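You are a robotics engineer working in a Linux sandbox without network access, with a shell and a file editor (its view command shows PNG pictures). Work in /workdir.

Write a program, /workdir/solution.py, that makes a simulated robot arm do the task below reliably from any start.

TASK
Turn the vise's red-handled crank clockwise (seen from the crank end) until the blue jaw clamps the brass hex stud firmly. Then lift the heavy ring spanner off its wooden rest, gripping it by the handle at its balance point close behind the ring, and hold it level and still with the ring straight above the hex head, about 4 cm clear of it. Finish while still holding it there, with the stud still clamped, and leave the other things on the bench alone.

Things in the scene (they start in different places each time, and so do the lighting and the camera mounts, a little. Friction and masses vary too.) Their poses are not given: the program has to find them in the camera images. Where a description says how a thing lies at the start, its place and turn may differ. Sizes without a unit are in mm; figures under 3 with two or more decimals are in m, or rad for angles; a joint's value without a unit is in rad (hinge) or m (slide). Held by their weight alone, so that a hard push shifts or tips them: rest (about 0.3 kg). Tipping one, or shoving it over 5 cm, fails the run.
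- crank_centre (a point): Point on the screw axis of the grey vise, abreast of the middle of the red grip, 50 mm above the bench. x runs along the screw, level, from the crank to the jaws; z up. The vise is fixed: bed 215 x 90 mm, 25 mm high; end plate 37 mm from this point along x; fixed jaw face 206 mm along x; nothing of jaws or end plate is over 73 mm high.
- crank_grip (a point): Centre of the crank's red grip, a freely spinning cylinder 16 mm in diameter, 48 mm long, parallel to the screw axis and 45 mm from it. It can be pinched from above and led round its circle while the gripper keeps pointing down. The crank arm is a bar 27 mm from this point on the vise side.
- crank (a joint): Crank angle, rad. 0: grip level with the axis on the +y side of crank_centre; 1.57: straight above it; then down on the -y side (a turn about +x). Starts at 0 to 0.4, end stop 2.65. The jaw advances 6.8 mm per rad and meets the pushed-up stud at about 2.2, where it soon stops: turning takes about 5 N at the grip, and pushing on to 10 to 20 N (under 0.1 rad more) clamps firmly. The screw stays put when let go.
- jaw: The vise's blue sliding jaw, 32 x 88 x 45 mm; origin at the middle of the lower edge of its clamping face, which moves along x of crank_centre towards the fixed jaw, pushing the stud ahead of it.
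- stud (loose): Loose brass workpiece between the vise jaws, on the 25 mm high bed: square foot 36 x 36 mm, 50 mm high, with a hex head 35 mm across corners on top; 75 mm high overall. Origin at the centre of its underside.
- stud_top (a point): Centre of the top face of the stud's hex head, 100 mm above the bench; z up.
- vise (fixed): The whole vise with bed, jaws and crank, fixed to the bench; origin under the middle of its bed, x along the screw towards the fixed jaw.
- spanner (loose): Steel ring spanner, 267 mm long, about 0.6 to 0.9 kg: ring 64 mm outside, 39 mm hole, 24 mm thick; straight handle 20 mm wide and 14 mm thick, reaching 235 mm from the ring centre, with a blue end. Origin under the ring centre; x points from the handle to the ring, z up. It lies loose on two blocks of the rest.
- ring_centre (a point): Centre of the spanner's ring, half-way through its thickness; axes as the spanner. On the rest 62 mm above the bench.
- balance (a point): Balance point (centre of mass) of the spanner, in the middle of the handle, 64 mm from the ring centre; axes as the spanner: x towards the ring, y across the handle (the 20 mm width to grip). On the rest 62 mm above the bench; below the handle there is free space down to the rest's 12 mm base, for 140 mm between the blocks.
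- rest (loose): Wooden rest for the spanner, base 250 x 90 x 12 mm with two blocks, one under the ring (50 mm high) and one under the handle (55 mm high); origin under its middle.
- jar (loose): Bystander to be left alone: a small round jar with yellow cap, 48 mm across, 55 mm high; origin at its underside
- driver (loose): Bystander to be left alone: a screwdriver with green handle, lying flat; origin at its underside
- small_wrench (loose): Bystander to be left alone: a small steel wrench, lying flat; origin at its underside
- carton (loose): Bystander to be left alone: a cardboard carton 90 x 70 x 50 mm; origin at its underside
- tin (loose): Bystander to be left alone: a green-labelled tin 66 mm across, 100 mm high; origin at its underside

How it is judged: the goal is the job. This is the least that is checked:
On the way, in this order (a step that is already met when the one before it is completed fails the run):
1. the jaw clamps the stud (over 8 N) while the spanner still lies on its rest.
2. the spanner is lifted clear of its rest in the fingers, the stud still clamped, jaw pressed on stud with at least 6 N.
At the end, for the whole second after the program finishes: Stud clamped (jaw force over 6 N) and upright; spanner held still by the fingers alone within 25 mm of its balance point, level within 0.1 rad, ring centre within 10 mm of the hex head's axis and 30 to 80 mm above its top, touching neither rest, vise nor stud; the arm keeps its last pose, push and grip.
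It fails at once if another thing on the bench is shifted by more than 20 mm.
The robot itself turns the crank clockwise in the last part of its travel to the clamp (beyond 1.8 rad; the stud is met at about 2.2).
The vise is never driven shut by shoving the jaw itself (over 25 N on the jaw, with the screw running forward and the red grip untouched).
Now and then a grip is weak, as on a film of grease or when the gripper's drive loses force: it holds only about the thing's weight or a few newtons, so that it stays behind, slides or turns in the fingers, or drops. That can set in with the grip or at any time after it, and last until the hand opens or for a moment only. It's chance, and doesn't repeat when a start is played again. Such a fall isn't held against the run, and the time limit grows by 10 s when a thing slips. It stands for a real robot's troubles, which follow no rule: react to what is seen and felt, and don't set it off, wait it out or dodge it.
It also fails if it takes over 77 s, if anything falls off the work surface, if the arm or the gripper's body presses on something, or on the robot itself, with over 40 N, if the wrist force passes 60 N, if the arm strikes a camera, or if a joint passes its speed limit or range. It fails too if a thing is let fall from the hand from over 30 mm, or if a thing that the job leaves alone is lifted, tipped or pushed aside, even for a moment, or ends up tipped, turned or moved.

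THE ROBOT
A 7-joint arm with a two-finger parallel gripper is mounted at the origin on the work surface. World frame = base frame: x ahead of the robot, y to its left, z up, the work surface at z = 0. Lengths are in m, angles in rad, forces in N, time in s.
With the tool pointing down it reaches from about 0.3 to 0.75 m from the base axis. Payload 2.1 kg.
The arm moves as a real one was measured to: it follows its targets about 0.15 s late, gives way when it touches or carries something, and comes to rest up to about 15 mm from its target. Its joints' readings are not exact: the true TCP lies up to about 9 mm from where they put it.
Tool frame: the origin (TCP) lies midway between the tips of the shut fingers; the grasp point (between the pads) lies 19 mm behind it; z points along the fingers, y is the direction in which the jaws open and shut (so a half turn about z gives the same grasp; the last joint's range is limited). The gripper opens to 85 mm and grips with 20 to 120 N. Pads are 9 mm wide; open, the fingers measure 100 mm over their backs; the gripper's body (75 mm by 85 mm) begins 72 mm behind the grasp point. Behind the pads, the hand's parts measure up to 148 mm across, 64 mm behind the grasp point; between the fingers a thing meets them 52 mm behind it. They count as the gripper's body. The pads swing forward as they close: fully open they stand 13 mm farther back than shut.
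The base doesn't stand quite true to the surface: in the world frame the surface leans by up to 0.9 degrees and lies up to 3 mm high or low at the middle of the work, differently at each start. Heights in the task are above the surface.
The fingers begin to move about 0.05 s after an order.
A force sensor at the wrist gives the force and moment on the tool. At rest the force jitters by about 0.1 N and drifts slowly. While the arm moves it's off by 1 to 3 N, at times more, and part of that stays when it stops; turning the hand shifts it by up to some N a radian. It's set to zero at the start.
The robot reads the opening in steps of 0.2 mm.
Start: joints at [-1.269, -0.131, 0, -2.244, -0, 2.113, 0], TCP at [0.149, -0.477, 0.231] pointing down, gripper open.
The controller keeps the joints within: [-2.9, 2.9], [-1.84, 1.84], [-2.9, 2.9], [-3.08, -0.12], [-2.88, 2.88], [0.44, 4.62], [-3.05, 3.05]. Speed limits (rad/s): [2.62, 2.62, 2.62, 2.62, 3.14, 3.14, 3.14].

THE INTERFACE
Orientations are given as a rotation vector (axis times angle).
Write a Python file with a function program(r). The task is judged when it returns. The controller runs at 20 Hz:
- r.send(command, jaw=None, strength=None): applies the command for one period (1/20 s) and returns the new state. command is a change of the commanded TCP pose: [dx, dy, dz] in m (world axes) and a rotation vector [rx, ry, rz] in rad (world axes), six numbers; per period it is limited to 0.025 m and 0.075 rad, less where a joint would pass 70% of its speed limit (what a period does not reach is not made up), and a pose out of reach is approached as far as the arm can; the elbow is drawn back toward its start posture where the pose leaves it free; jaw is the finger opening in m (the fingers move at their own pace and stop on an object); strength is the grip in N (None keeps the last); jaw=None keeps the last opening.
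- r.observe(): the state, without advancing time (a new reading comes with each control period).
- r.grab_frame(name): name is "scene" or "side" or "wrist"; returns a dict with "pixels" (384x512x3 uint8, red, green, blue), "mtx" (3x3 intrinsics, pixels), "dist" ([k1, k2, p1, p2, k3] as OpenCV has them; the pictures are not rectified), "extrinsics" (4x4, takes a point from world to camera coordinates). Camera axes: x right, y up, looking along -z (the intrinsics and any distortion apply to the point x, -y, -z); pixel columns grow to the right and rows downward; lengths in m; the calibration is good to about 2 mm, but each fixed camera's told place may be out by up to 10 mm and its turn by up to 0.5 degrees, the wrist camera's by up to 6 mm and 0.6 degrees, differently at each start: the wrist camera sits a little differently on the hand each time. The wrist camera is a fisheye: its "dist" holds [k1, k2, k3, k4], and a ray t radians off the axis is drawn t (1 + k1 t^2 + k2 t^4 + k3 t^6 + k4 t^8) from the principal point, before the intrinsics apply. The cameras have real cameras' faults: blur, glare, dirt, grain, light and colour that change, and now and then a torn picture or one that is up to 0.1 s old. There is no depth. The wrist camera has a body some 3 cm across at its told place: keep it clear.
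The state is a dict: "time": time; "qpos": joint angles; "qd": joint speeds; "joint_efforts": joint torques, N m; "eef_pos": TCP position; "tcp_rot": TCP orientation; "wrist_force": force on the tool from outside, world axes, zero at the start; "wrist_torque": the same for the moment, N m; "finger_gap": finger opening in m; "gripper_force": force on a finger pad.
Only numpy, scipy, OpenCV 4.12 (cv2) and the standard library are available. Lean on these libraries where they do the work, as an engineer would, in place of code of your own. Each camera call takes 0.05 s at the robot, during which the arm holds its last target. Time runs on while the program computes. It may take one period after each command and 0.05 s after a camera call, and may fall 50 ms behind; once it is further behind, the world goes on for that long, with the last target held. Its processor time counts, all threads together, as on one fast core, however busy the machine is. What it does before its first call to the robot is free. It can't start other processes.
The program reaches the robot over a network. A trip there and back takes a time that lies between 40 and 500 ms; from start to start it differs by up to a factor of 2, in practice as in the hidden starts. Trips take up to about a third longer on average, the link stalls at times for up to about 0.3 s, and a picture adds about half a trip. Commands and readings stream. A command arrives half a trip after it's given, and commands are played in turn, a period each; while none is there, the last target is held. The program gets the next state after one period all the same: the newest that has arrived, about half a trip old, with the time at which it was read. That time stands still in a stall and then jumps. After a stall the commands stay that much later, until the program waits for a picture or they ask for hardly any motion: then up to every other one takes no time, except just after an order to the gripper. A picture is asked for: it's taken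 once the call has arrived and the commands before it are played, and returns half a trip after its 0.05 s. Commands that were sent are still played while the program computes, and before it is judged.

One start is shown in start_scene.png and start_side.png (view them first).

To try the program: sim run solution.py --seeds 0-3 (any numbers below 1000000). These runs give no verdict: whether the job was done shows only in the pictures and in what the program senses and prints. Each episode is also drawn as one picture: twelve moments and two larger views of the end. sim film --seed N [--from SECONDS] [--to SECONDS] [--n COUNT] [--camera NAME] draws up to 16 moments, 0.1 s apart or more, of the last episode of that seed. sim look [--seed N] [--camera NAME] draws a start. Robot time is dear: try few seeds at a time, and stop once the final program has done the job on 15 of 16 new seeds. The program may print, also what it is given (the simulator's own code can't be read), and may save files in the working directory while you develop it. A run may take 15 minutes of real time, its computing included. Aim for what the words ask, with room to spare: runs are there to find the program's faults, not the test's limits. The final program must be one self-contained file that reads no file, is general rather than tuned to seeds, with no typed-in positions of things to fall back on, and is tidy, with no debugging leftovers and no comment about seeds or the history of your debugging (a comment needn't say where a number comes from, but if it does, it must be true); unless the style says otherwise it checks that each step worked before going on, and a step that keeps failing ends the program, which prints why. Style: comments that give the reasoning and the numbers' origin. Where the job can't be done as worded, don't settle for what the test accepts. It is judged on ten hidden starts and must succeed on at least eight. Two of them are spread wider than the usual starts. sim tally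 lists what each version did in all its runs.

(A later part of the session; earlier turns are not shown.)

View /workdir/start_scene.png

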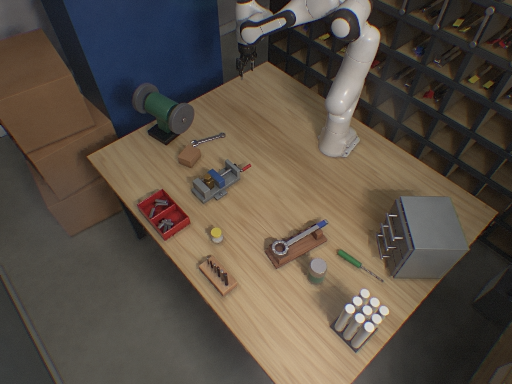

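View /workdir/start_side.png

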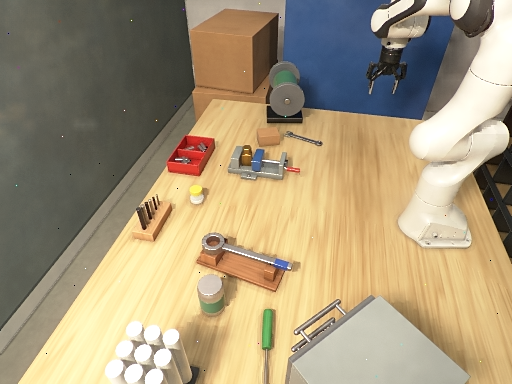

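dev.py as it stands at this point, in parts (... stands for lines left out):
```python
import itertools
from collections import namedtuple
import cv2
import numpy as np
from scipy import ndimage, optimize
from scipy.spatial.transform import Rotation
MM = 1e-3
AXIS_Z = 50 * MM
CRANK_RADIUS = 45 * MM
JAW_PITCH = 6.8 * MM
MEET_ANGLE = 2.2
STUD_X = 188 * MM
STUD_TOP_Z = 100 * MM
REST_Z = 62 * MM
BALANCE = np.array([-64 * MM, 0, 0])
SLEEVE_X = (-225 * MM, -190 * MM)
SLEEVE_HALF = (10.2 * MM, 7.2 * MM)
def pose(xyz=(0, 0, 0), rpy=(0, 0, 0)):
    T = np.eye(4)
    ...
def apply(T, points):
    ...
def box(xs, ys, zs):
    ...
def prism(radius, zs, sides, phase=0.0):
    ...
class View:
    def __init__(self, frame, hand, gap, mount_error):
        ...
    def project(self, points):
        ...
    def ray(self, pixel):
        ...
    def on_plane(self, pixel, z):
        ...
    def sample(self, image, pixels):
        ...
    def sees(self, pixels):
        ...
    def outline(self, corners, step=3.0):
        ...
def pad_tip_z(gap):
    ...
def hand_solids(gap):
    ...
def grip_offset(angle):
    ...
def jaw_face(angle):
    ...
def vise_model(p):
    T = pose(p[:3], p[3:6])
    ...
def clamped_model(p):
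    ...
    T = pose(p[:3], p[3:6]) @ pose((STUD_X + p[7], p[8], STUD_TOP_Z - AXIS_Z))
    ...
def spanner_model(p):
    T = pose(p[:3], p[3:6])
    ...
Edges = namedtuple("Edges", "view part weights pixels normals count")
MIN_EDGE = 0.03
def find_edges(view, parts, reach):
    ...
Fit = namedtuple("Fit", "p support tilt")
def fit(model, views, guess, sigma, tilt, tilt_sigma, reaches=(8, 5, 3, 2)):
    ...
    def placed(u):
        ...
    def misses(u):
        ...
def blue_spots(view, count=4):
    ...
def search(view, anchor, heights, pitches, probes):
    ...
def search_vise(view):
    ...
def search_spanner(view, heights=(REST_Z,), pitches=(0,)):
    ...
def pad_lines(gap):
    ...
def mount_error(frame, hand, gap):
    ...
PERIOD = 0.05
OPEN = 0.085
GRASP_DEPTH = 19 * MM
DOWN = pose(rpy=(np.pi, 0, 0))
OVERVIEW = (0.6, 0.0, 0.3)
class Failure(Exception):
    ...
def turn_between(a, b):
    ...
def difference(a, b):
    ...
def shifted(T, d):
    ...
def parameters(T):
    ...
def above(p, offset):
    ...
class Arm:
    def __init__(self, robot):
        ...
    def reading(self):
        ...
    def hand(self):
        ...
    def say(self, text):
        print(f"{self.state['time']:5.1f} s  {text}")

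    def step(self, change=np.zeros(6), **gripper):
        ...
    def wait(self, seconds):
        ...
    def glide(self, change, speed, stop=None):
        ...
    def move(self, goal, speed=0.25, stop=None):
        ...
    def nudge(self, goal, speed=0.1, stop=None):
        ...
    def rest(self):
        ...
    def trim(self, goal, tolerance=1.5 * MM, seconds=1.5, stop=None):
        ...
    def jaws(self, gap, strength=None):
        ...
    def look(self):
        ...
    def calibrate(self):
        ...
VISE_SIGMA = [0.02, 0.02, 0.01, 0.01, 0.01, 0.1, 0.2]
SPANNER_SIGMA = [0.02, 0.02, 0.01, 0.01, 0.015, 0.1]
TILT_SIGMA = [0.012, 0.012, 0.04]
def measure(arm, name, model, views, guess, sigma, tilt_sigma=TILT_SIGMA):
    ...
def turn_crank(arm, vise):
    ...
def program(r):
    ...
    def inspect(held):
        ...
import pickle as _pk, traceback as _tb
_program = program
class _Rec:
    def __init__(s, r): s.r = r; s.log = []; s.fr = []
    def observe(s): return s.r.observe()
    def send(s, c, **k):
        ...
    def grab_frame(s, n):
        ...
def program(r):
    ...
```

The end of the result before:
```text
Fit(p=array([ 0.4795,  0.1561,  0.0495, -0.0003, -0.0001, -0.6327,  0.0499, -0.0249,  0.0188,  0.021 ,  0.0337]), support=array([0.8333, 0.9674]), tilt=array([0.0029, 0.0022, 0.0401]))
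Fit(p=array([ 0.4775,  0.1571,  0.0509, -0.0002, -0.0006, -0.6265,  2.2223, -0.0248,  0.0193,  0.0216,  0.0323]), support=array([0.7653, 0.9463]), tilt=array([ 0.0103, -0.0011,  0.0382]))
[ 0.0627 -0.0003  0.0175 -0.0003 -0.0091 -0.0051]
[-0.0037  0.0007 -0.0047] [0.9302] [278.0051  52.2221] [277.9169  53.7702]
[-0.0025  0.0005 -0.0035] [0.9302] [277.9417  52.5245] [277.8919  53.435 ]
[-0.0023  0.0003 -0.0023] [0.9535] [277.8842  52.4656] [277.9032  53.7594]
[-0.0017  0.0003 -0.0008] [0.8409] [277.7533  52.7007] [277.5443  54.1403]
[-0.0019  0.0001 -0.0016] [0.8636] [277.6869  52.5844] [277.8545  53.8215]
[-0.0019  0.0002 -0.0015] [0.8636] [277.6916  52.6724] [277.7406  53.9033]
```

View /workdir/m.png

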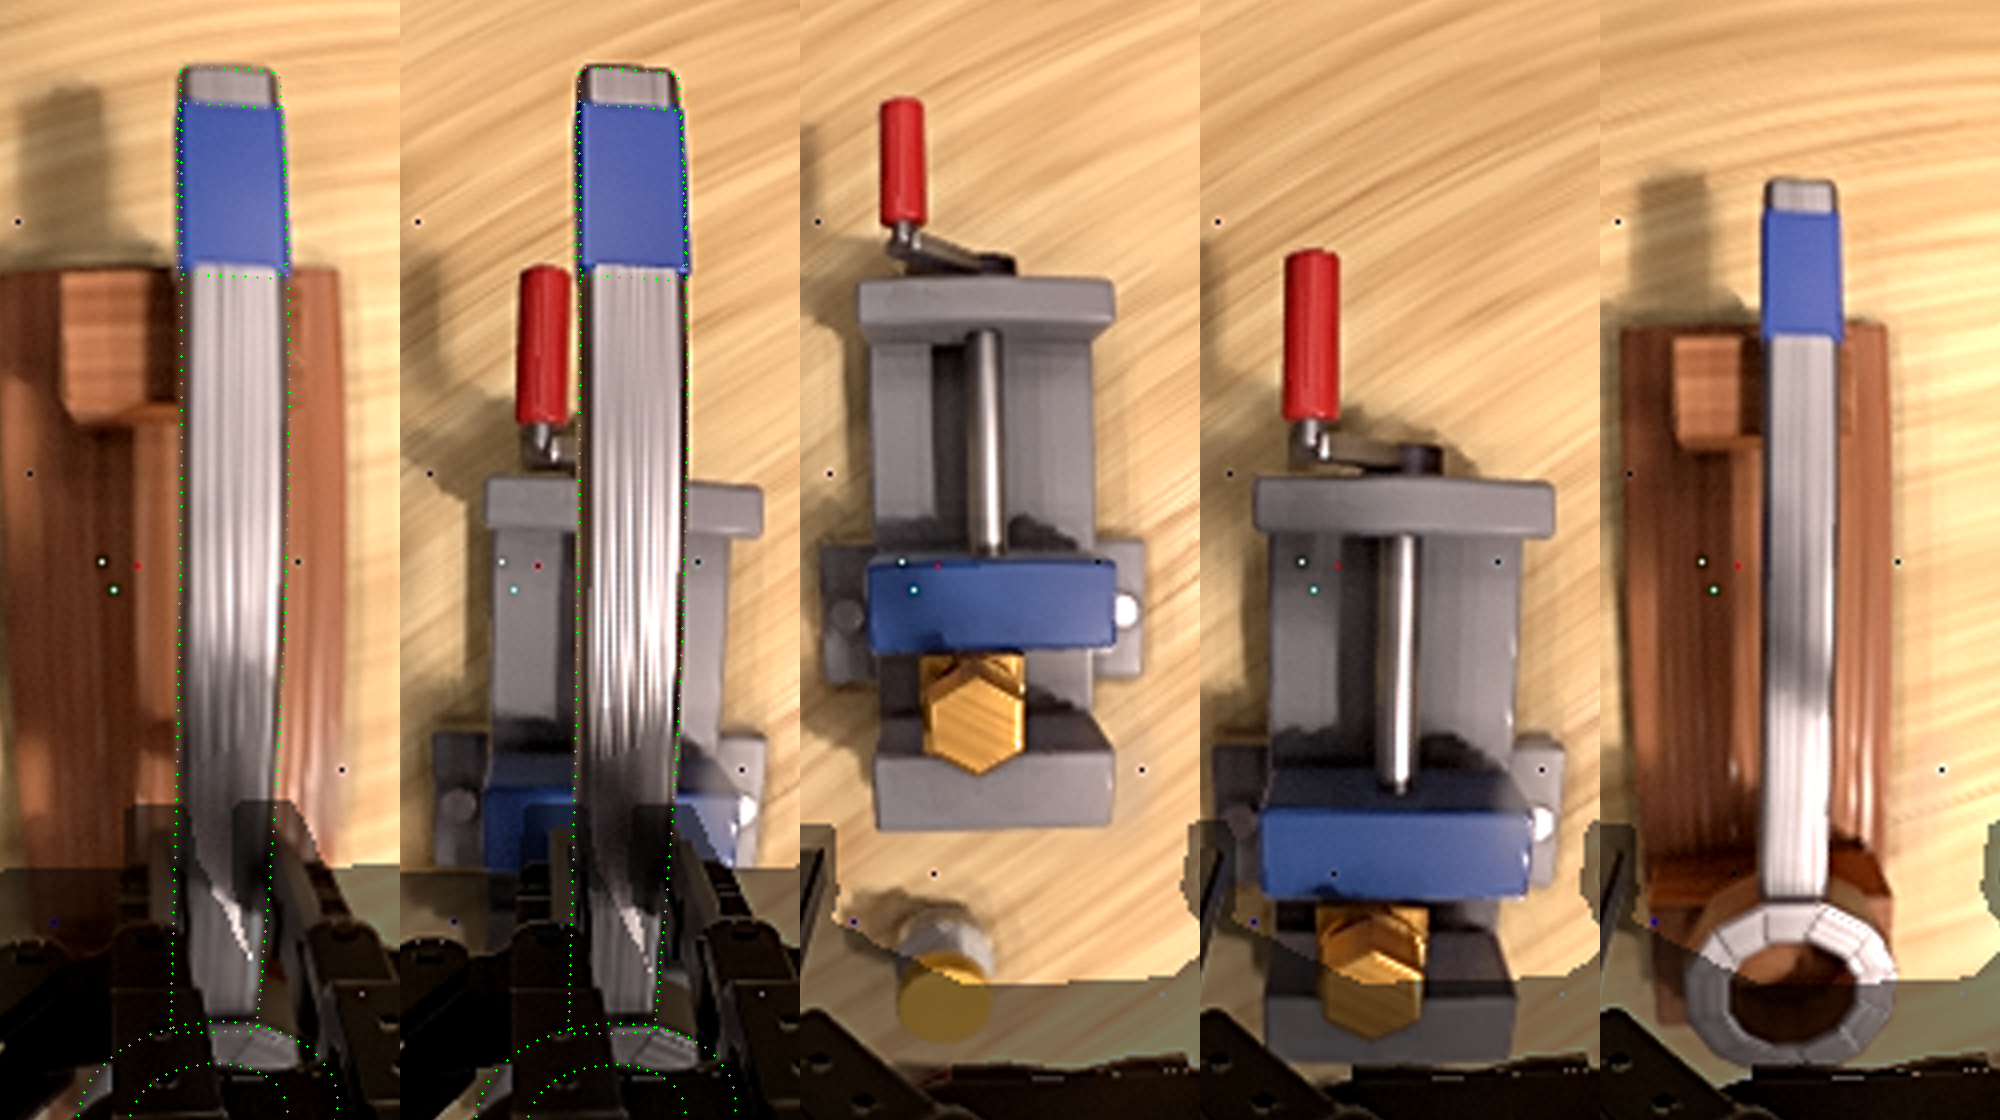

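```bash
cd /workdir; cat > solution.py <<'E'
"""Clamp the stud in the vise, then hold the ring spanner above it.

All measuring is done with the wrist camera: outlines of the known shapes are
fitted to colour edges in pictures from several places. The crank is led by
force, so its circle need not be known exactly. The hand hides the ring while
the spanner is held, so ring and stud are each measured beforehand, and the
spanner's blue sleeve, which stays in view, shows whether it has slipped.

Units are m, rad, N and s. "Given" marks a figure from the task description.
Poses are 4x4 matrices, or six parameters: x, y, z, roll, pitch, yaw.
"""
import itertools
from collections import namedtuple

import cv2
import numpy as np
from scipy import ndimage, optimize
from scipy.spatial.transform import Rotation

MM = 1e-3

# Robot (given).
PERIOD = 0.05
OPEN = 85 * MM
GRASP_DEPTH = 19 * MM            # the middle of the pads lies this far behind the TCP

# Vise, in the frame of crank_centre (given).
AXIS_Z = 50 * MM                 # screw axis above the bench
CRANK_RADIUS = 45 * MM
JAW_PITCH = 6.8 * MM             # per rad
MEET_ANGLE = 2.2
STUD_X = (206 - 18) * MM         # fixed jaw face less half the stud's foot
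STUD_TOP = 100 * MM - AXIS_Z

# Spanner, in the frame of ring_centre (given).
REST_Z = 62 * MM
BALANCE = np.array([-64 * MM, 0, 0])
HOLD_HEIGHT = (40 + 12) * MM     # 4 cm clear, plus half the ring's thickness

# Coloured faces, measured in wrist pictures.
RED_X = (-25 * MM, 19 * MM)
JAW_TOP = 21 * MM
SLEEVE_X = (-225 * MM, -190 * MM)
SLEEVE_HALF_WIDTH = 10.5 * MM
SLEEVE_TOP = 7.5 * MM

ATTEMPTS = 4                     # at any one step; more would not fit into the time limit


class Failure(Exception):
    """A step that kept failing; the text says which and why."""


# ---------------------------------------------------------------- geometry

def pose(xyz=(0, 0, 0), rpy=(0, 0, 0)):
    T = np.eye(4)
    T[:3, :3] = Rotation.from_euler("xyz", rpy).as_matrix()
    T[:3, 3] = xyz
    return T


def frame_of(p):
    return pose(p[:3], p[3:6])


def upright(p):
    """The frame of the parameters p without their roll and pitch."""
    return pose(p[:3], (0, 0, p[5]))


def apply(T, points):
    return np.asarray(points) @ T[:3, :3].T + T[:3, 3]


def difference(a, b):
    """Shift and rotation vector, in world axes, that take pose a to pose b."""
    return np.r_[b[:3, 3] - a[:3, 3], Rotation.from_matrix(b[:3, :3] @ a[:3, :3].T).as_rotvec()]


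def hand_at(frame, offset):
    """Hand pose with the TCP at `offset` in `frame`, pointing down, jaws along its y.

    The camera is then on the frame's -x side: towards the crank, or the handle's end.
    """
    return frame @ pose(offset, (np.pi, 0, 0))


def box(xs, ys, zs):
    return np.array(list(itertools.product(xs, ys, zs)), float)


def prism(radius, zs, sides, phase=0.0):
    a = phase + np.arange(sides) * 2 * np.pi / sides
    return np.vstack([np.c_[radius * np.cos(a), radius * np.sin(a), np.full(sides, z)] for z in zs])


# ------------------------------------------------------------------ shapes
# A model maps parameters to parts: (colour, corners of a convex solid or face).
# Upright sides of the jaw and the spanner mirror their surroundings and lose
# their own colour, so only their top faces are modelled.

SLEEVE = box(SLEEVE_X, (-SLEEVE_HALF_WIDTH, SLEEVE_HALF_WIDTH), [SLEEVE_TOP])


def grip_offset(angle):
    """Middle of the red part of the crank's grip, from crank_centre."""
    return np.array([np.mean(RED_X), CRANK_RADIUS * np.cos(angle), CRANK_RADIUS * np.sin(angle)])


def jaw_middle(angle):
    """x of the middle of the 32 mm jaw, which ends up against the stud's 36 mm foot."""
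    return STUD_X - (18 + 16) * MM - JAW_PITCH * max(MEET_ANGLE - angle, 0)


def vise_model(p):
    """p: pose of crank_centre, crank angle."""
    grip = prism(8 * MM, RED_X - np.mean(RED_X), 16)[:, [2, 0, 1]] + grip_offset(p[6])
    jaw = box(jaw_middle(p[6]) + np.array([-16, 16]) * MM, (-44 * MM, 44 * MM), [JAW_TOP])
    T = frame_of(p)
    return [("red", apply(T, grip)), ("blue", apply(T, jaw))]


def stud_frame(p):
    return frame_of(p) @ pose((STUD_X + p[7], p[8], STUD_TOP))


def clamped_model(p):
    """p: as for the vise, then the stud's shift in x and y and the turn of its hex."""
    foot = box((-18 * MM, 18 * MM), (-18 * MM, 18 * MM), (JAW_TOP - STUD_TOP, -25 * MM))
    head = prism(17.5 * MM, (-10 * MM, 0), 6, p[9])
    T = stud_frame(p)
    return vise_model(p) + [("warm", apply(T, foot)), ("warm", apply(T, head))]


def spanner_model(p):
    """p: pose of ring_centre. The last part is the hole, through which wood or brass shows."""
    parts = [("blue", SLEEVE),
             ("steel", box((-235 * MM, -25 * MM), (-10 * MM, 10 * MM), [7 * MM])),
             ("steel", prism(32 * MM, [12 * MM], 24)),
             ("warm", prism(19.5 * MM, [12 * MM], 24))]
    T = frame_of(p)
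    return [(colour, apply(T, corners)) for colour, corners in parts]


def pad_tip_z(gap):
    """The pads stand 13 mm farther back when open (given); a parabola stands in for their arc."""
    return -13 * MM * (gap / OPEN) ** 2


def hand_solids(gap):
    """Palm, pads and links in the tool frame, sized to cover the hand in wrist pictures."""
    tip = pad_tip_z(gap)
    solids = [box((-12 * MM, 20 * MM), (-75 * MM, 75 * MM), (-125 * MM, -90 * MM))]
    for side in (-1, 1):
        ys = side * (gap / 2 + np.array([-2, 12, 34]) * MM)
        solids.append(box((-7 * MM, 7 * MM), ys[:2], (tip - 50 * MM, tip - 3 * MM)))
        solids.append(np.vstack([box((-10 * MM, 20 * MM), ys[::2], [tip - 52 * MM]),
                                 box((-14 * MM, 20 * MM), (side * 10 * MM, side * 75 * MM), [-100 * MM])]))
    return solids


# ------------------------------------------------------------------ vision

class View:
    """A wrist picture, with the hand pose that the joints reported for it."""

    def __init__(self, frame, hand, gap, mount):
        self.mtx, self.dist = frame["mtx"], np.asarray(frame["dist"])
        self.hand, self.to_hand = hand, np.linalg.inv(hand)
        self.camera = np.linalg.inv(frame["extrinsics"]) @ np.diag([1.0, -1, -1, 1])   # OpenCV's axes
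        self.camera[:3, 3] += hand[:3, :3] @ mount
        self.to_camera = np.linalg.inv(self.camera)
        # Log ratios of the channels hardly change with shadows or exposure. The median removes
        # dead pixels, and the added floor keeps the grain of dark places from looking coloured.
        rgb = cv2.GaussianBlur(cv2.medianBlur(frame["pixels"], 3).astype(np.float32), (0, 0), 0.7)
        r, g, b = cv2.split(np.log(rgb + 0.08 * np.median(rgb[:200]) + 1))
        self.maps = {"blue": b - r, "steel": b - r, "warm": r - b, "red": r - g}
        self.free = np.ones(r.shape, np.uint8)
        for solid in hand_solids(gap):
            cv2.fillPoly(self.free, [np.int32(self.outline(apply(hand, solid))[1])], 0)

    def project(self, points):
        """Fisheye projection; unlike OpenCV's it takes any array shape and rays past 90 degrees."""
        p = apply(self.to_camera, points)
        rho = np.hypot(p[..., 0], p[..., 1]) + 1e-12
        t = np.arctan2(rho, p[..., 2])
        scale = t * np.polyval([*self.dist[::-1], 1], t * t) / rho
        return p[..., :2] * scale[..., None] * np.diag(self.mtx)[:2] + self.mtx[:2, 2]

    def on_plane(self, pixel, z):
        xy = cv2.fisheye.undistortPoints(np.array([[pixel]], float), self.mtx, self.dist)[0, 0]
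        ray = self.camera[:3, :3] @ np.r_[xy, 1]
        return self.camera[:3, 3] + ray * (z - self.camera[2, 3]) / ray[2]

    def sees(self, pixels):
        """Which pixels lie in the picture and are not covered by the hand."""
        inside = ((pixels > 3) & (pixels < np.array(self.free.shape[::-1]) - 4)).all(-1)
        return inside & (sample(self.free, pixels) > 0)

    def outline(self, corners):
        """Points 3 px apart round a convex part: weights of its corners, pixels, outward normals."""
        p = apply(self.to_camera, corners)
        hull = cv2.convexHull(np.float32(p[:, :2] / p[:, 2:]), returnPoints=False)[:, 0]
        pixels, unit = self.project(corners), np.eye(len(corners))
        weights, along = [], []
        for i, j in zip(hull, np.roll(hull, -1)):
            n = max(1, round(np.linalg.norm(pixels[j] - pixels[i]) / 3))
            weights.append(unit[i] + np.outer((np.arange(n) + 0.5) / n, unit[j] - unit[i]))
            along.append(np.tile(corners[j] - corners[i], (n, 1)))
        weights = np.vstack(weights)
        at = self.project(weights @ corners)
        tangent = self.project(weights @ corners + 1e-3 * np.vstack(along)) - at
        tangent /= np.linalg.norm(tangent, axis=1, keepdims=True)
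        return weights, at, np.c_[tangent[:, 1], -tangent[:, 0]]


def sample(image, pixels):
    grid = np.float32(pixels).reshape(-1, pixels.shape[-2], 2)
    values = cv2.remap(image, grid, None, cv2.INTER_LINEAR, borderMode=cv2.BORDER_REPLICATE)
    return values.reshape(pixels.shape[:-1])


def find_mount(frame, hand, gap):
    """Shift of the camera on the hand that puts the pads where the picture shows them, and a score.

    Each 9 mm pad has a black rim, seen along its near side and its heel. In the pictures it
    begins 7 mm behind the fingertip and is 38 mm long. The search covers the 6 mm and
    0.6 degrees (2 mm at the fingers) by which the camera may be out.
    """
    y, tip = gap / 2 + 0.7 * MM, pad_tip_z(gap) - 7 * MM
    rim = np.vstack([box([-4.5 * MM], (-y, y), tip - np.linspace(1, 37, 13) * MM),
                     box(np.linspace(-3.5, 4, 6) * MM, (-y, y), [tip - 38 * MM])])
    grey = np.log(cv2.GaussianBlur(frame["pixels"].astype(np.float32).mean(2), (0, 0), 0.6) + 15)
    dark_lines = cv2.morphologyEx(grey, cv2.MORPH_BLACKHAT, np.ones((5, 5), np.uint8))
    dark_lines = np.sqrt(cv2.GaussianBlur(dark_lines, (0, 0), 0.6))
    best = np.zeros(3)
    view = View(frame, hand, gap, best)
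    for span, n in ((8 * MM, 17), (1 * MM, 9)):
        shifts = best + box(*[np.linspace(-span, span, n)] * 3)
        score = sample(dark_lines, view.project(apply(hand, rim - shifts[:, None]))).mean(1)
        best = shifts[np.argmax(score)]
    return best, score.max()


def blue_spots(view):
    """Pixels of the few bluest blobs within the arm's reach: the jaw and the sleeve are among them."""
    reach = np.zeros_like(view.free)
    cv2.fillPoly(reach, [np.int32(view.outline(box((0.2, 0.85), (-0.55, 0.55), [AXIS_Z]))[1])], 1)
    blue = np.where(reach & view.free, cv2.GaussianBlur(view.maps["blue"], (0, 0), 2), -1)
    for _ in range(4):
        peak = np.unravel_index(np.argmax(blue), blue.shape)
        if blue[peak] < 0.1:     # grey reads about 0, wood about -0.4
            return
        labels, _ = ndimage.label(blue > 0.55 * blue[peak])
        blob = labels == labels[peak]
        yield np.argwhere(blob).mean(0)[::-1]
        blue[cv2.dilate(np.uint8(blob), np.ones((11, 11), np.uint8)) > 0] = -1


def search(view, anchor, lies, probes):
    """Rough pose of a thing whose blue part is at `anchor`, and its score (at most 0.4).

    Every blue spot is tried with every yaw and every (anchor height, pitch) in `lies`.
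    A probe is a colour with points that should show it and neighbours that should not.
    """
    yaws = np.radians(np.arange(-180, 180, 2))
    best, best_score = None, 0.0
    for spot, (z, pitch) in itertools.product(blue_spots(view), lies):
        angles = box([0], [pitch], yaws)
        turns = Rotation.from_euler("xyz", angles).as_matrix()
        origins = view.on_plane(spot, z) - turns @ anchor
        score = 0
        for colour, *point_sets in probes:
            on, off = (view.project(q @ turns.transpose(0, 2, 1) + origins[:, None]) for q in point_sets)
            contrast = np.clip(sample(view.maps[colour], on) - sample(view.maps[colour], off), -0.4, 0.4)
            score = score + (contrast * view.sees(on) * view.sees(off)).mean(1) / len(probes)
        k = np.argmax(score)
        if score[k] > best_score:
            best, best_score = np.r_[origins[k], angles[k]], score[k]
    return best, best_score


def flanked(colour, line, offset):
    """Probe for a narrow part: points along it, against points to both sides of it."""
    return colour, np.vstack([line, line]), np.vstack([line + offset, line - offset])


def grip_probe(angle):
    return flanked("red", box(np.linspace(-15, 15, 4) * MM, [0], [0]) + grip_offset(angle), [0, 20 * MM, 0])


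def search_vise(view):
    angle = 0.2                  # the crank starts at 0 to 0.4 (given)
    jaw = box([jaw_middle(angle)], np.linspace(-32, 32, 4) * MM, [JAW_TOP])
    probes = [grip_probe(angle), flanked("blue", jaw, [40 * MM, 0, 0])]
    p, score = search(view, jaw.mean(0), [(AXIS_Z + JAW_TOP, 0)], probes)
    return np.r_[p, angle] if score > 0.25 else None


def search_crank(view, vise):
    """The crank angle, between its end stops, at which the grip of a known vise looks reddest."""
    def redness(angle):
        colour, *point_sets = grip_probe(angle)
        on, off = (sample(view.maps[colour], view.project(apply(frame_of(vise), q))) for q in point_sets)
        return (on - off).mean()
    return max(np.arange(0, 2.7, 0.05), key=redness)


def search_spanner(view, fallen):
    """On its rest the spanner lies level; fallen, either end may be from bench to stud height."""
    anchor = SLEEVE.mean(0)
    heights = np.linspace(12, 112, 5) * MM if fallen else [REST_Z]
    lies = [(tail + SLEEVE_TOP, np.arcsin((ring - tail) / anchor[0])) for tail in heights for ring in heights]
    ring = prism(26 * MM, [12 * MM], 12)
    probes = [flanked("steel", box(np.linspace(-180, -45, 8) * MM, [0], [7 * MM]), [0, 19 * MM, 0]),
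              flanked("blue", box(np.linspace(-218, -197, 4) * MM, [0], [7 * MM]), [0, 19 * MM, 0]),
              ("steel", np.vstack([ring, ring]), np.vstack([ring * [0.4, 0.4, 1], ring * [1.6, 1.6, 1]]))]
    p, score = search(view, anchor, lies, probes)
    return p if score > 0.16 else None


Edges = namedtuple("Edges", "view part weights pixels normals sought")
Fit = namedtuple("Fit", "p tilt support")


def find_edges(view, parts, reach):
    """Across each outline, within `reach` px, find where the part's colour falls off fastest."""
    outlines = [view.outline(corners) for _, corners in parts]
    steps = np.arange(-reach - 1, reach + 1.01, 0.5)
    for k, (weights, at, normal) in enumerate(outlines):
        colour = parts[k][0]
        keep = view.sees(at + 2 * normal) & view.sees(at - 2 * normal)
        for m, (other, _) in enumerate(parts):
            # No edge shows inside a part of the same colour, nor under the sleeve.
            if m != k and (other == colour or (colour, other) == ("steel", "blue")):
                polygon = np.float32(outlines[m][1])
                keep &= [cv2.pointPolygonTest(polygon, tuple(q), True) < -1 for q in at]
        if not keep.any():
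            continue
        weights, at, normal = weights[keep], at[keep], normal[keep]
        line = at[:, None] + steps[:, None] * normal[:, None]
        tangent = np.c_[-normal[:, 1], normal[:, 0]][:, None]
        profile = np.mean([sample(view.maps[colour], line + s * tangent) for s in (-1, 0, 1)], axis=0)
        fall = (profile[:, :-2] - profile[:, 2:]) * view.sees(line[:, 1:-1])
        best = 1 + np.argmax(fall[:, 1:-1] * np.exp(-0.5 * (steps[2:-2] / reach) ** 2), axis=1)
        a, b, c = (fall[np.arange(len(at)), best + i] for i in (-1, 0, 1))
        shift = steps[best + 1] + 0.5 * np.clip(0.5 * (c - a) / np.maximum(2 * b - a - c, 1e-6), -1, 1)
        real = b > 0.03          # per px; the wood's grain stays below this
        yield Edges(view, k, weights[real], (at + shift[:, None] * normal)[real], normal[real], len(at))


def fit(model, views, guess, sigma, tilt=(0, 0, 0), tilt_sigma=(0, 0, 0)):
    """Fit a model to edges in the views; `sigma` says how far each guess may be out.

    Two errors are fitted along with it. One is the tilt of the real hand against the reported
    one, without which views from different places disagree. The other is by how many px blur
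    swells each part, which would otherwise be taken for nearness.
    A part's support is the share of its outline that has an edge within 1.2 px.
    """
    n, count = len(guess), len(model(np.asarray(guess)))
    guess, sigma = np.r_[guess, tilt, np.zeros(count)], np.r_[sigma, tilt_sigma, np.full(count, 0.2)]

    def placed(u):
        p = guess + u * sigma
        parts, untilt = model(p[:n]), np.linalg.inv(pose(rpy=p[n:n + 3]))
        return {v: [(colour, apply(v.hand @ untilt @ v.to_hand, corners)) for colour, corners in parts]
                for v in views}

    def misses(u):
        parts, swell = placed(u), (guess + u * sigma)[n + 3:]
        return [((e.view.project(e.weights @ parts[e.view][e.part][1]) - e.pixels) * e.normals).sum(1)
                + swell[e.part] for e in edges]

    u = np.zeros(len(guess))
    for reach in (9, 5, 3, 2):
        edges = [e for view, parts in placed(u).items() for e in find_edges(view, parts, reach)]
        for _ in range(2):
            # Cauchy weights by hand: least_squares' own loss would soften the priors as well.
            trust = [1 / np.hypot(1, 3 * miss / reach) for miss in misses(u)]
            u = optimize.least_squares(lambda u: np.concatenate([*map(np.multiply, trust, misses(u)), u]),
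                                       u, x_scale=10.0, max_nfev=2).x
    hits, sought = np.zeros((2, count))
    for e, miss in zip(edges, misses(u)):
        hits[e.part] += (np.abs(miss) < 1.2).sum()
        sought[e.part] += e.sought
    p = guess + u * sigma
    return Fit(p[:n], p[n:n + 3], hits / np.maximum(sought, 1))


# --------------------------------------------------------------------- arm

class Arm:
    """Smooth moves and pictures. A `stop` is asked every period, and ends a move when true."""

    def __init__(self, robot):
        self.robot = robot
        self.state = robot.observe()
        self.command = self.reading()
        self.tilt = np.zeros(3)      # real hand against reported hand, refined by the fits
        self.mount = np.zeros(3)     # real camera against told camera, tool axes

    def say(self, text):
        print(f"{self.state['time']:5.1f} s  {text}")

    def reading(self):
        T = pose(self.state["eef_pos"])
        T[:3, :3] = Rotation.from_rotvec(self.state["tcp_rot"]).as_matrix()
        return T

    def hand(self):
        return self.reading() @ pose(rpy=self.tilt)

    def force(self):
        return np.asarray(self.state["wrist_force"])

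    def empty(self):
        """Whether the shut fingers hold nothing: squeezed, the 16 mm grip still reads 12 mm."""
        return self.state["finger_gap"] < 7 * MM

    def step(self, change=(0,) * 6, **gripper):
        self.command[:3, 3] += change[:3]
        self.command[:3, :3] = Rotation.from_rotvec(change[3:]).as_matrix() @ self.command[:3, :3]
        self.state = self.robot.send(np.asarray(change, float), **gripper)

    def wait(self, seconds):
        """Hold the target; returns the mean wrist force meanwhile."""
        forces = []
        for _ in range(round(seconds / PERIOD)):
            self.step()
            forces.append(self.force())
        return np.mean(forces, axis=0)

    def glide(self, change, speed, stop=None):
        """Shift the target by `change` at a mean `speed`, accelerating at 1 m/s^2 at most."""
        length = np.linalg.norm(change[:3])
        seconds = max(length / speed, np.sqrt(length * np.pi ** 2 / 2), np.linalg.norm(change[3:]) / 0.8)
        progress = 0.5 - 0.5 * np.cos(np.linspace(0, np.pi, int(seconds / PERIOD) + 2))
        for share in np.diff(progress):
            self.step(change * share)
            if stop and stop():
                return False
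        return True

    def move(self, goal, speed=0.25, stop=None):
        return self.glide(difference(self.command @ pose(rpy=self.tilt), goal), speed, stop)

    def rise_to(self, z, speed=0.2, stop=None):
        return self.glide(np.array([0, 0, max(z - self.command[2, 3], 0), 0, 0, 0]), speed, stop)

    def trim(self, goal, tolerance=2 * MM, stop=None):
        """Work off what joint friction and load leave of a move (some 5 mm), for up to 2 s.

        The gain is 0.15 a period: lag and link add up to 5 periods, so it barely overshoots.
        """
        for i in range(40):
            if stop and stop():
                return False
            error = difference(self.hand(), goal)
            if i >= 5 and np.linalg.norm(error[:3]) < tolerance and np.linalg.norm(error[3:]) < 0.02:
                break
            self.step(error * (0.15 if i >= 5 else 0))
        return True

    def lower(self, goal):
        """Go down to `goal` with an empty hand. Stops, and returns False, on touching anything."""
        zero = self.wait(0.1)

        def touching():
            return np.linalg.norm(self.force() - zero) > 5       # moving alone gives up to 3 N

        if self.move(goal, 0.07, touching) and self.trim(goal, stop=touching):
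            return True
        self.move(self.hand(), 0.1)
        return False

    def jaws(self, gap, strength=None):
        """Order an opening and wait until the fingers have stopped."""
        self.step(jaw=gap, strength=strength)
        readings = []
        while len(readings) < 30:
            previous = self.state["time"]
            self.step()
            if self.state["time"] > previous:                    # a stalled link repeats old readings
                readings.append(self.state["finger_gap"])
            if len(readings) >= 7 and np.ptp(readings[-4:]) < 0.5 * MM:
                return

    def picture(self):
        """Let the arm come to rest, since a picture may be 0.1 s old, and take one."""
        self.wait(0.3)
        for _ in range(20):
            if np.abs(self.state["qd"]).max() < 0.015:
                break
            self.step()
        frame = self.robot.grab_frame("wrist")
        self.state = self.robot.observe()
        return frame, self.reading(), self.state["finger_gap"]

    def look(self):
        return View(*self.picture(), self.mount)

    def look_from(self, goal):
        """A viewpoint need not be exact, so it is drawn in to 0.72 m, inside the given reach."""
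        goal = goal.copy()
        goal[:2, 3] *= min(1, 0.72 / np.linalg.norm(goal[:2, 3]))
        self.move(goal)
        return self.look()


# ------------------------------------------------------------------- steps

TRAVEL_Z = 0.18                  # TCP height that clears the 100 mm tin and stud with room to spare
# From here the fisheye takes in the bench from 0.3 to 0.75 m ahead, clear of the fingers.
OVERVIEW = (0.6, 0.0, 0.3)

# How far a rough pose may be out. The bench leans by up to 0.9 degrees (given); the hand's
# real yaw was seen to differ from the reported one by about 0.035 rad.
POSE_SIGMA = [0.02, 0.02, 0.01, 0.01, 0.01, 0.1]
FALLEN_SIGMA = [0.03, 0.03, 0.03, 0.1, 0.2, 0.1]
VISE_SIGMA = POSE_SIGMA + [0.2]
STUD_SIGMA = VISE_SIGMA + [0.002, 0.01, 0.2]
FIRST_TILT_SIGMA = (0.012, 0.012, 0.04)
TILT_SIGMA = (0.005, 0.005, 0.005)


def calibrate(arm):
    for _ in range(ATTEMPTS):
        arm.mount, score = find_mount(*arm.picture())
        if score > 0.4:          # a match scores 0.5 to 0.75
            return
    raise Failure("the finger pads cannot be made out in the wrist picture")


def survey(arm):
    """Rough poses of the vise and the spanner, and the picture that they come from."""
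    for sideways in (0, 0.08, -0.08, 0):     # another place moves dirt and glare off the things
        view = arm.look_from(hand_at(pose(OVERVIEW), (0, sideways, 0)))
        vise, spanner = search_vise(view), search_spanner(view, fallen=False)
        if vise is not None and spanner is not None:
            return view, vise, spanner
    raise Failure(f"the {'vise' if vise is None else 'spanner'} is not to be seen on the bench")


def measure(arm, name, model, views, viewpoint, guess, sigma, tilt_sigma=TILT_SIGMA):
    """Add a picture from `viewpoint` to `views` and fit the model to them all.

    A picture that does not show the model where the fit puts it (torn, glare) is taken again.
    """
    for attempt in range(ATTEMPTS):
        view = arm.look_from(pose((0, 0, 0.015 * attempt)) @ viewpoint)
        result = fit(model, views + [view], guess, sigma, arm.tilt, tilt_sigma)
        arm.say(f"{name} {result.p.round(4)} {result.support.round(2)} {result.tilt.round(4)}")  # DEV
        if result.support[0] > 0.5 and result.support.mean() > 0.5:
            views.append(view)
            arm.tilt = result.tilt
            return result.p
    raise Failure(f"the {name}'s outline does not fit the pictures")


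def turn_crank(arm, vise):
    """Pinch the grip, lead it round until it stalls, let go. Returns the last push, or None.

    The target moves at a speed proportional to (wanted - actual) force, with 19 N wanted along
    the circle and none across it. So the hand follows the real circle, and when the jaw meets
    the stud the push rises to, but not past, the given 10 to 20 N. The arm was measured to
    yield about 550 N/m; with a gain of 2.5 mm/s per N the force settles in 0.7 s, well above
    the delay.
    """
    frame = upright(vise)
    zero = arm.wait(0.15)
    slack = difference(arm.hand(), arm.command @ pose(rpy=arm.tilt))
    arm.jaws(0, 80)
    start, stalled, result = arm.hand()[:3, 3], 0, None
    for _ in range(round(12 / PERIOD)):      # twice what the turn takes
        _, y, z = grip_offset(vise[6]) + (arm.hand()[:3, 3] - start) @ frame[:3, :3]
        angle = np.arctan2(z, y)
        if arm.empty() or angle > 2.55:      # off the grip, or sliding along it
            break
        tangent = frame[:3, :3] @ [0, -np.sin(angle), np.cos(angle)]
        push = zero - arm.force()
        stalled = stalled + 1 if push @ tangent > 16 else 0
        if stalled >= 6:
            result = push
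            break
        arm.step(np.r_[2.5 * MM * PERIOD * (19 * tangent - push), 0, 0, 0])
    # Take the push off first, or the arm would spring forward on letting go.
    arm.glide(difference(arm.command @ pose(rpy=arm.tilt), arm.hand()) + slack, 0.06)
    arm.wait(0.15)
    arm.jaws(0.045)
    return result


def clamp_stud(arm, overview, vise):
    """Turn the crank until the stud is clamped; returns the vise's parameters and a view of it."""
    views = [overview]
    vise = measure(arm, "vise", vise_model, views, hand_at(upright(vise), (0.14, 0, 0.13)),
                   vise, VISE_SIGMA, FIRST_TILT_SIGMA)
    for _ in range(ATTEMPTS):
        hover = hand_at(upright(vise), grip_offset(vise[6]) + [0, 0, 0.05])
        vise = measure(arm, "vise", vise_model, views, hover, vise, VISE_SIGMA)
        arm.step(jaw=0.045)      # 14 mm to spare on each side of the grip, and clear of its neighbours
        reached = arm.lower(hand_at(upright(vise), grip_offset(vise[6]) - [0, 0, GRASP_DEPTH]))
        push = turn_crank(arm, vise) if reached else None
        arm.rise_to(vise[2] + 0.1)
        arm.step(jaw=OPEN)

        # The fingers may have slid on the grip, so the camera says where the crank really is.
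        viewpoint = hand_at(upright(vise), (STUD_X, 0, 0.13))
        vise[6] = search_crank(arm.look_from(viewpoint), vise)
        views = []
        vise = measure(arm, "vise", vise_model, views, viewpoint, vise, [0.002] * 6 + [0.2], (0, 0, 0))
        tangent = upright(vise)[:3, :3] @ [0, -np.sin(vise[6]), np.cos(vise[6])]
        if push is not None and push @ tangent > 13 and abs(vise[6] - MEET_ANGLE) < 0.25:
            arm.say(f"stud clamped: crank stalled at {vise[6]:.2f} rad under {push @ tangent:.0f} N")
            return vise, views
        arm.say(f"not clamped yet: crank at {vise[6]:.2f} rad")
    raise Failure("the crank could not be turned to a firm clamp")


def locate_stud(arm, vise, views):
    """Where the ring is to be held. The last picture is taken from where the hand will then be,
    so that the errors of the joint readings and the camera's place cancel."""
    viewpoint = hand_at(upright(vise), BALANCE + [STUD_X, 0, STUD_TOP + HOLD_HEIGHT - GRASP_DEPTH])
    p = measure(arm, "stud", clamped_model, views, viewpoint, np.r_[vise, 0, 0, 0], STUD_SIGMA)
    return pose(stud_frame(p)[:3, 3] + [0, 0, HOLD_HEIGHT], (0, 0, p[5]))


def find_fallen(arm, near):
    """Look for the spanner from above the place where the hand parted with it."""
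    arm.step(jaw=OPEN)
    arm.rise_to(TRAVEL_Z)
    for ahead, sideways in ((0.04, 0), (0.04, 0.1), (0.04, -0.1), (-0.05, 0)):
        view = arm.look_from(hand_at(pose((*near[:2], 0.26)), (ahead, sideways, 0)))
        spanner = search_spanner(view, fallen=True)
        if spanner is not None:
            return view, spanner
    raise Failure("the spanner slipped out and cannot be found again")


class Hold:
    """The spanner in the shut fingers, and the checks that it stays put there."""

    STRENGTH = 120               # the most there is: the narrow pads resist turning only by friction

    def __init__(self, arm, spanner):
        self.arm = arm
        self.zero = arm.wait(0.1)
        arm.jaws(0, self.STRENGTH)
        arm.rest_force = self.zero  # DEV
        self.source = arm.hand()
        # The pads centre and square the handle, but leave its height, pitch and length as measured.
        seen = np.linalg.inv(self.source) @ frame_of(spanner)
        pitch = np.arctan2(seen[2, 0], seen[0, 0])
        self.in_hand = pose(seen[:3, 3] * [1, 0, 1], (np.pi, -pitch, 0))
        self.expected = apply(self.in_hand, SLEEVE)
        self.reference = None if arm.empty() else self.sleeve_pixel()

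    def sleeve_pixel(self):
        """Where the wrist camera sees the sleeve; None if two pictures fail to show it in place."""
        for _ in range(2):
            view = self.arm.look()
            result = fit(lambda p: [("blue", apply(view.hand, self.expected + p))], [view], np.zeros(3),
                         [0.005] * 3)
            pixel = view.project(apply(view.hand, self.expected.mean(0) + result.p))
            self.arm.say(f"sleeve {pixel.round(1)} {(result.p / MM).round(1)} {result.support.round(2)} "  # DEV
                         f"F {self.arm.force().round(1)} {self.arm.state['gripper_force']:.0f}")  # DEV
            if result.support[0] > 0.5:
                return pixel
        return None

    def lost(self):
        return self.arm.empty()

    def drift(self):
        """How many px the sleeve has moved since the grasp; 1 px is about 1 mm, or 0.012 rad."""
        pixel = None if self.lost() or self.reference is None else self.sleeve_pixel()
        return np.inf if pixel is None else np.linalg.norm(pixel - self.reference)

    def put_back(self):
        """Set the spanner down where it was picked up, to grip it afresh."""
        arm = self.arm
        if np.linalg.norm(difference(arm.hand(), self.source)[:2]) > 0.02:
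            clear = arm.command[2, 3] + 0.03                     # one end may be hanging low
            arm.rise_to(clear, 0.1, self.lost)
            above = self.source.copy()
            above[2, 3] = clear
            if self.lost() or not arm.move(above, 0.15, self.lost):
                return

        def down():
            return self.lost() or arm.force()[2] > self.zero[2] + 3

        if arm.move(self.source, 0.05, down):
            arm.trim(self.source, stop=down)
        arm.move(arm.hand(), 0.1)
        arm.jaws(0.045)


def grasp_spanner(arm, view, spanner, sigma):
    """Measure the spanner from close by and grip it at its balance point; None if out of reach."""
    views = [view]
    viewpoint = hand_at(upright(spanner), (-0.01, 0, 0))
    viewpoint[2, 3] = max(TRAVEL_Z, spanner[2] + 0.1)
    spanner = measure(arm, "spanner", spanner_model, views, viewpoint, spanner, sigma)
    handle = frame_of(spanner * [1, 1, 1, 0, 1, 1])
    spanner = measure(arm, "spanner", spanner_model, views, hand_at(handle, BALANCE + [0, 0, 0.045]),
                      spanner, sigma)
    handle = frame_of(spanner * [1, 1, 1, 0, 1, 1])
    arm.step(jaw=0.045)
    if not arm.lower(hand_at(handle, BALANCE - [0, 0, GRASP_DEPTH])):
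        # The fingertips are on something, such as the bench. They swing 3 mm forward in closing,
        # so back off by that, and go on if the pads still reach past the middle of the handle.
        arm.rise_to(arm.command[2, 3] + 4 * MM)
        arm.wait(0.3)
        if apply(np.linalg.inv(handle), arm.hand()[:3, 3])[2] > -2 * MM:
            return None
    return Hold(arm, spanner)


def carry(arm, hold, ring_goal):
    """Lift the spanner and bring the ring to its goal. False as soon as it is seen to slip."""
    limit = 3.0                  # px; what slip this lets pass is small against the given tolerances
    goal = ring_goal @ np.linalg.inv(hold.in_hand)
    if hold.reference is None:
        return False
    # A short lift first: a grip that fails here does no harm. The spanner weighs 6 N or more.
    if not arm.rise_to(arm.command[2, 3] + 0.03, 0.05, hold.lost) or hold.drift() > limit:
        return False
    if hold.zero[2] - arm.wait(0.1)[2] < 3:
        return False
    # The load makes the arm sag by about 15 mm, so the target runs that much higher.
    raised = pose((0, 0, 0.02)) @ goal
    if not (arm.rise_to(raised[2, 3], 0.12, hold.lost) and arm.move(raised, 0.17, hold.lost)):
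        return False
    for _ in range(ATTEMPTS):
        if not arm.trim(goal, 1.5 * MM, hold.lost):
            return False
        before, after = hold.drift(), hold.drift()
        if after > limit:
            return False
        error = difference(arm.hand(), goal)
        if abs(after - before) < 0.6 and np.linalg.norm(error[:3]) < 3 * MM:
            arm.say(f"holding the ring over the stud, {np.linalg.norm(error[:2]) / MM:.1f} mm off by the joints")
            return True
    return False


def hold_spanner(arm, view, spanner, ring_goal):
    stud_tilt, sigma = arm.tilt, POSE_SIGMA
    arm.rise_to(TRAVEL_Z - 0.02)
    for _ in range(ATTEMPTS):
        hold = grasp_spanner(arm, view, spanner, sigma)
        if hold is None:
            arm.say("the fingers cannot get down to the handle")
        else:
            arm.tilt = stud_tilt     # the goal was measured with this tilt
            if carry(arm, hold, ring_goal):
                return
            arm.say("the spanner slipped")
            if not hold.lost():
                hold.put_back()
        view, spanner = find_fallen(arm, arm.hand()[:3, 3])
        sigma = FALLEN_SIGMA
    raise Failure("the spanner would not stay in the fingers")


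def program(r):
    arm = Arm(r)
    try:
        calibrate(arm)
        overview, vise, spanner = survey(arm)
        vise, views = clamp_stud(arm, overview, vise)
        ring_goal = locate_stud(arm, vise, views)
        hold_spanner(arm, overview, spanner, ring_goal)
    except Failure as failure:
        arm.say(f"giving up: {failure}")
E
cat > probe.py <<'E'


_hs = hold_spanner
def hold_spanner(arm, view, spanner, goal):
    _hs(arm, view, spanner, goal)
    for n in ("scene", "side"): arm.robot.grab_frame(n)
    z = arm.wait(.3); p0 = arm.hand()[:3, 3]; h0 = arm.hand()
    for i in range(110):
        e = difference(arm.hand(), h0); e[2] = 0
        arm.step(np.r_[0, 0, -.001, 0, 0, 0] + .1 * e)
        if arm.force()[2] - z[2] > 3.5: break
    arm.say(f"PROBE contact after {((arm.hand()[:3, 3] - p0) / MM).round(1)} F {(arm.force()-z).round(1)}")
E
cat solution.py probe.py rec.py > dev.py; sim run dev.py --seeds 22-25
```

```text
seed 22: ran (48.87 s, 0.68 s of it while the program computed)
  peaks (forces smoothed over 0.04 s; joint_speed as a share of its limit): {'wrist_N': 18.78, 'joint_speed': 0.44}
  printed:
      7.1 s  vise [ 5.039e-01 -3.009e-01  4.710e-02 -0.000e+00  2.000e-04  2.608e-01
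      1.350e-01] [0.94 1.  ] [ 0.013  -0.0088  0.0428]
      8.8 s  vise [ 5.051e-01 -3.019e-01  4.570e-02  1.000e-03  1.000e-04  2.611e-01
      2.229e-01] [0.85 0.9 ] [ 0.0085 -0.0076  0.038 ]
     20.1 s  vise [ 5.0370e-01 -3.0130e-01  4.9700e-02  8.0000e-04 -2.0000e-04  2.6180e-01
      2.2758e+00] [0.91 0.95] [ 0.0085 -0.0076  0.038 ]
     20.1 s  stud clamped: crank stalled at 2.28 rad under 18 N
     21.7 s  stud [ 5.0490e-01 -3.0370e-01  5.1100e-02 -3.6000e-03 -1.0900e-02  2.7910e-01
      2.2124e+00  9.0000e-04  2.9000e-03 -2.5400e-02] [0.9  0.96 1.   1.  ] [ 0.0083 -0.0046  0.0358]
     24.4 s  spanner [ 0.7153  0.0645  0.0631  0.0014 -0.003   0.2299] [0.95 0.99 1.   1.  ] [ 0.0103 -0.0084  0.032 ]
     26.7 s  spanner [ 0.7155  0.0653  0.0633  0.0019 -0.0053  0.2263] [0.89 0.99 0.97 1.  ] [ 0.0162 -0.0078  0.0357]
     29.8 s  sleeve [276.7  58.6] [ 3.1  1.5 -3.6] [0.93] F [-1.  -0.5  1.1] 119
     31.1 s  sleeve [276.9  58.7] [ 3.4  1.4 -4.1] [0.91] F [ 0.3 -0.4 -8.2] 118
     36.1 s  sleeve [276.7  58.7] [ 3.6  1.7 -5.1] [0.98] F [ 0.2 -0.4 -8.4] 118
     36.7 s  sleeve [276.7  58.7] [ 3.6  1.7 -5. ] [0.96] F [ 0.2 -0.3 -8.4] 118
     39.2 s  sleeve [276.7  58.7] [ 3.8  1.6 -5.2] [0.96] F [ 0.2 -0.4 -8.1] 118
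     39.7 s  sleeve [276.7  58.7] [ 3.7  1.6 -5. ] [0.96] F [ 0.2 -0.3 -8.2] 118
     41.6 s  sleeve [276.7  58.7] [ 3.7  1.6 -5. ] [0.98] F [-0.2 -0.4 -7.9] 118
     42.1 s  sleeve [276.7  58.7] [ 3.7  1.6 -5. ] [0.96] F [-0.1 -0.3 -8. ] 118
     42.1 s  holding the ring over the stud, 0.7 mm off by the joints
     46.9 s  PROBE contact after [  0.7  -0.5 -67.9] F [-1.1  0.1  4.1]
    saved r34503
seed 23: ran (46.94 s, 0.64 s of it while the program computed)
  peaks (forces smoothed over 0.04 s; joint_speed as a share of its limit): {'wrist_N': 17.76, 'joint_speed': 0.44}
  printed:
      7.5 s  vise [ 0.4971  0.2963  0.0609 -0.0026 -0.0038 -0.4711  0.0936] [0.87 0.65] [0.0116 0.0013 0.0089]
      9.9 s  vise [ 0.5014  0.2998  0.0506 -0.0027 -0.0032 -0.4303  0.2665] [0.84 0.94] [0.0121 0.002  0.0203]
     21.4 s  vise [ 0.5002  0.3001  0.0494 -0.0027 -0.0033 -0.4305  2.2947] [0.97 0.88] [0.0121 0.002  0.0203]
     21.4 s  stud clamped: crank stalled at 2.29 rad under 17 N
     22.9 s  stud [ 4.9980e-01  3.0000e-01  4.9400e-02 -2.2000e-03 -1.9100e-02 -4.2810e-01
      2.2589e+00  9.0000e-04 -2.3000e-03  2.0200e-02] [0.92 0.95 0.98 0.84] [ 0.014  -0.0027  0.0233]
     25.4 s  spanner [ 6.803e-01 -6.480e-02  6.810e-02  5.000e-04 -1.070e-02 -1.986e-01] [1. 1. 1. 1.] [ 0.0121 -0.0119  0.028 ]
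     26.8 s  spanner [ 0.6797 -0.0646  0.0696  0.0011 -0.0209 -0.1989] [0.91 0.98 1.   1.  ] [ 0.0123 -0.0141  0.0296]
     29.8 s  sleeve [277.8  54.5] [ 2.2  0.8 -3.3] [0.81] F [-1.2  0.8  2.2] 119
     30.9 s  sleeve [277.8  54.5] [ 3.3  0.9 -4.5] [0.96] F [-0.7  0.8 -7.2] 118
     35.7 s  sleeve [277.9  54.7] [ 2.4  0.7 -3.4] [0.85] F [-0.9  0.4 -7.8] 118
     36.2 s  sleeve [277.9  54.7] [ 2.4  0.7 -3.4] [0.85] F [-0.6  0.1 -7.9] 118
     38.4 s  sleeve [277.9  54.7] [ 2.5  0.8 -3.4] [0.83] F [-0.5  0.6 -7.2] 118
     38.9 s  sleeve [277.9  54.7] [ 2.4  0.8 -3.5] [0.81] F [-0.5  0.5 -7.2] 118
     41.4 s  sleeve [277.9  54.7] [ 2.4  0.7 -3.5] [0.83] F [-0.5  0.5 -7.2] 118
     41.9 s  sleeve [277.9  54.7] [ 2.5  0.8 -3.5] [0.85] F [-0.5  0.5 -7.1] 118
     41.9 s  holding the ring over the stud, 2.4 mm off by the joints
     45.1 s  PROBE contact after [  1.5   0.8 -39.7] F [-0.8 -0.3  4.4]
    saved r88482
seed 24: ran (42.54 s, 0.73 s of it while the program computed)
  peaks (forces smoothed over 0.04 s; joint_speed as a share of its limit): {'wrist_N': 18.27, 'joint_speed': 0.45}
  printed:
      6.5 s  vise [ 4.355e-01 -1.830e-01  4.510e-02  1.700e-03  4.000e-04 -4.276e-01
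      1.910e-01] [1. 1.] [0.0178 0.0033 0.0391]
      8.1 s  vise [ 0.4364 -0.1829  0.0431  0.0035  0.0014 -0.4335  0.2629] [0.91 0.98] [0.0161 0.0058 0.0396]
     18.9 s  vise [ 4.3530e-01 -1.8170e-01  4.5400e-02  3.4000e-03  1.2000e-03 -4.3300e-01
      2.3105e+00] [0.97 0.89] [0.0161 0.0058 0.0396]
     18.9 s  stud clamped: crank stalled at 2.31 rad under 18 N
     20.2 s  stud [ 4.3440e-01 -1.8460e-01  4.7300e-02  1.9000e-03 -1.0500e-02 -4.1310e-01
      2.2335e+00  4.0000e-04  4.6000e-03  1.2700e-02] [0.92 0.97 1.   1.  ] [0.0156 0.0057 0.0383]
     23.9 s  spanner [ 0.6293  0.103   0.0654  0.0039 -0.0098 -0.3371] [1.   0.99 0.9  1.  ] [0.0209 0.0015 0.0358]
     26.2 s  spanner [ 0.6283  0.1035  0.0668  0.009  -0.0148 -0.336 ] [0.99 0.97 0.98 0.98] [ 0.0234 -0.0019  0.0337]
     29.2 s  sleeve [269.2  49.6] [ 0.4  1.3 -2.6] [0.95] F [-0.   0.4  0.3] 118
     30.4 s  sleeve [269.2  49.8] [ 0.7  1.1 -2.6] [0.95] F [-0.1 -0.1 -6.8] 118
     36.7 s  sleeve [269.3  50.1] [ 1.3  1.2 -3.7] [0.93] F [ 0.4 -0.  -7. ] 118
     37.2 s  sleeve [269.3  50.1] [ 1.3  1.2 -3.7] [0.93] F [ 0.5  0.  -7.1] 118
     37.2 s  holding the ring over the stud, 2.3 mm off by the joints
     40.6 s  PROBE contact after [  1.1  -0.6 -41.2] F [-1.3  0.2  4.2]
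    saved r59454
seed 25: ran (24.55 s, 0.44 s of it while the program computed)
  peaks (forces smoothed over 0.04 s; joint_speed as a share of its limit): {'wrist_N': 17.83, 'joint_speed': 0.51}
  printed:
      7.1 s  vise [ 5.185e-01  1.834e-01  6.190e-02  3.000e-04 -3.500e-03 -2.315e-01
      9.220e-02] [0.81 0.61] [0.016  0.0049 0.0094]
      8.7 s  vise [ 0.5192  0.1874  0.0635  0.0014 -0.005  -0.2485  0.0684] [0.73 0.56] [0.0248 0.0012 0.0209]
     19.9 s  vise [ 5.2010e-01  1.8760e-01  6.0200e-02  1.4000e-03 -4.7000e-03 -2.4840e-01
      2.2237e+00] [0.41 0.48] [0.0248 0.0012 0.0209]
     20.8 s  vise [ 5.2000e-01  1.8760e-01  6.1600e-02  1.4000e-03 -4.8000e-03 -2.4840e-01
      2.2151e+00] [0.38 0.5 ] [0.0248 0.0012 0.0209]
     21.8 s  vise [ 5.1970e-01  1.8770e-01  6.2400e-02  1.4000e-03 -4.9000e-03 -2.4840e-01
      2.2051e+00] [0.38 0.51] [0.0248 0.0012 0.0209]
     22.7 s  vise [ 5.204e-01  1.875e-01  6.200e-02  1.400e-03 -4.900e-03 -2.484e-01
      2.211e+00] [0.41 0.51] [0.0248 0.0012 0.0209]
     22.7 s  giving up: the vise's outline does not fit the pictures
    saved r62665
seed 22 drawn, picture: /workdir/pics/film_13_22.png
seed 23 drawn, picture: /workdir/pics/film_13_23.png
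seed 24 drawn, picture: /workdir/pics/film_13_24.png
seed 25 drawn, picture: /workdir/pics/film_13_25.png
4 run
```

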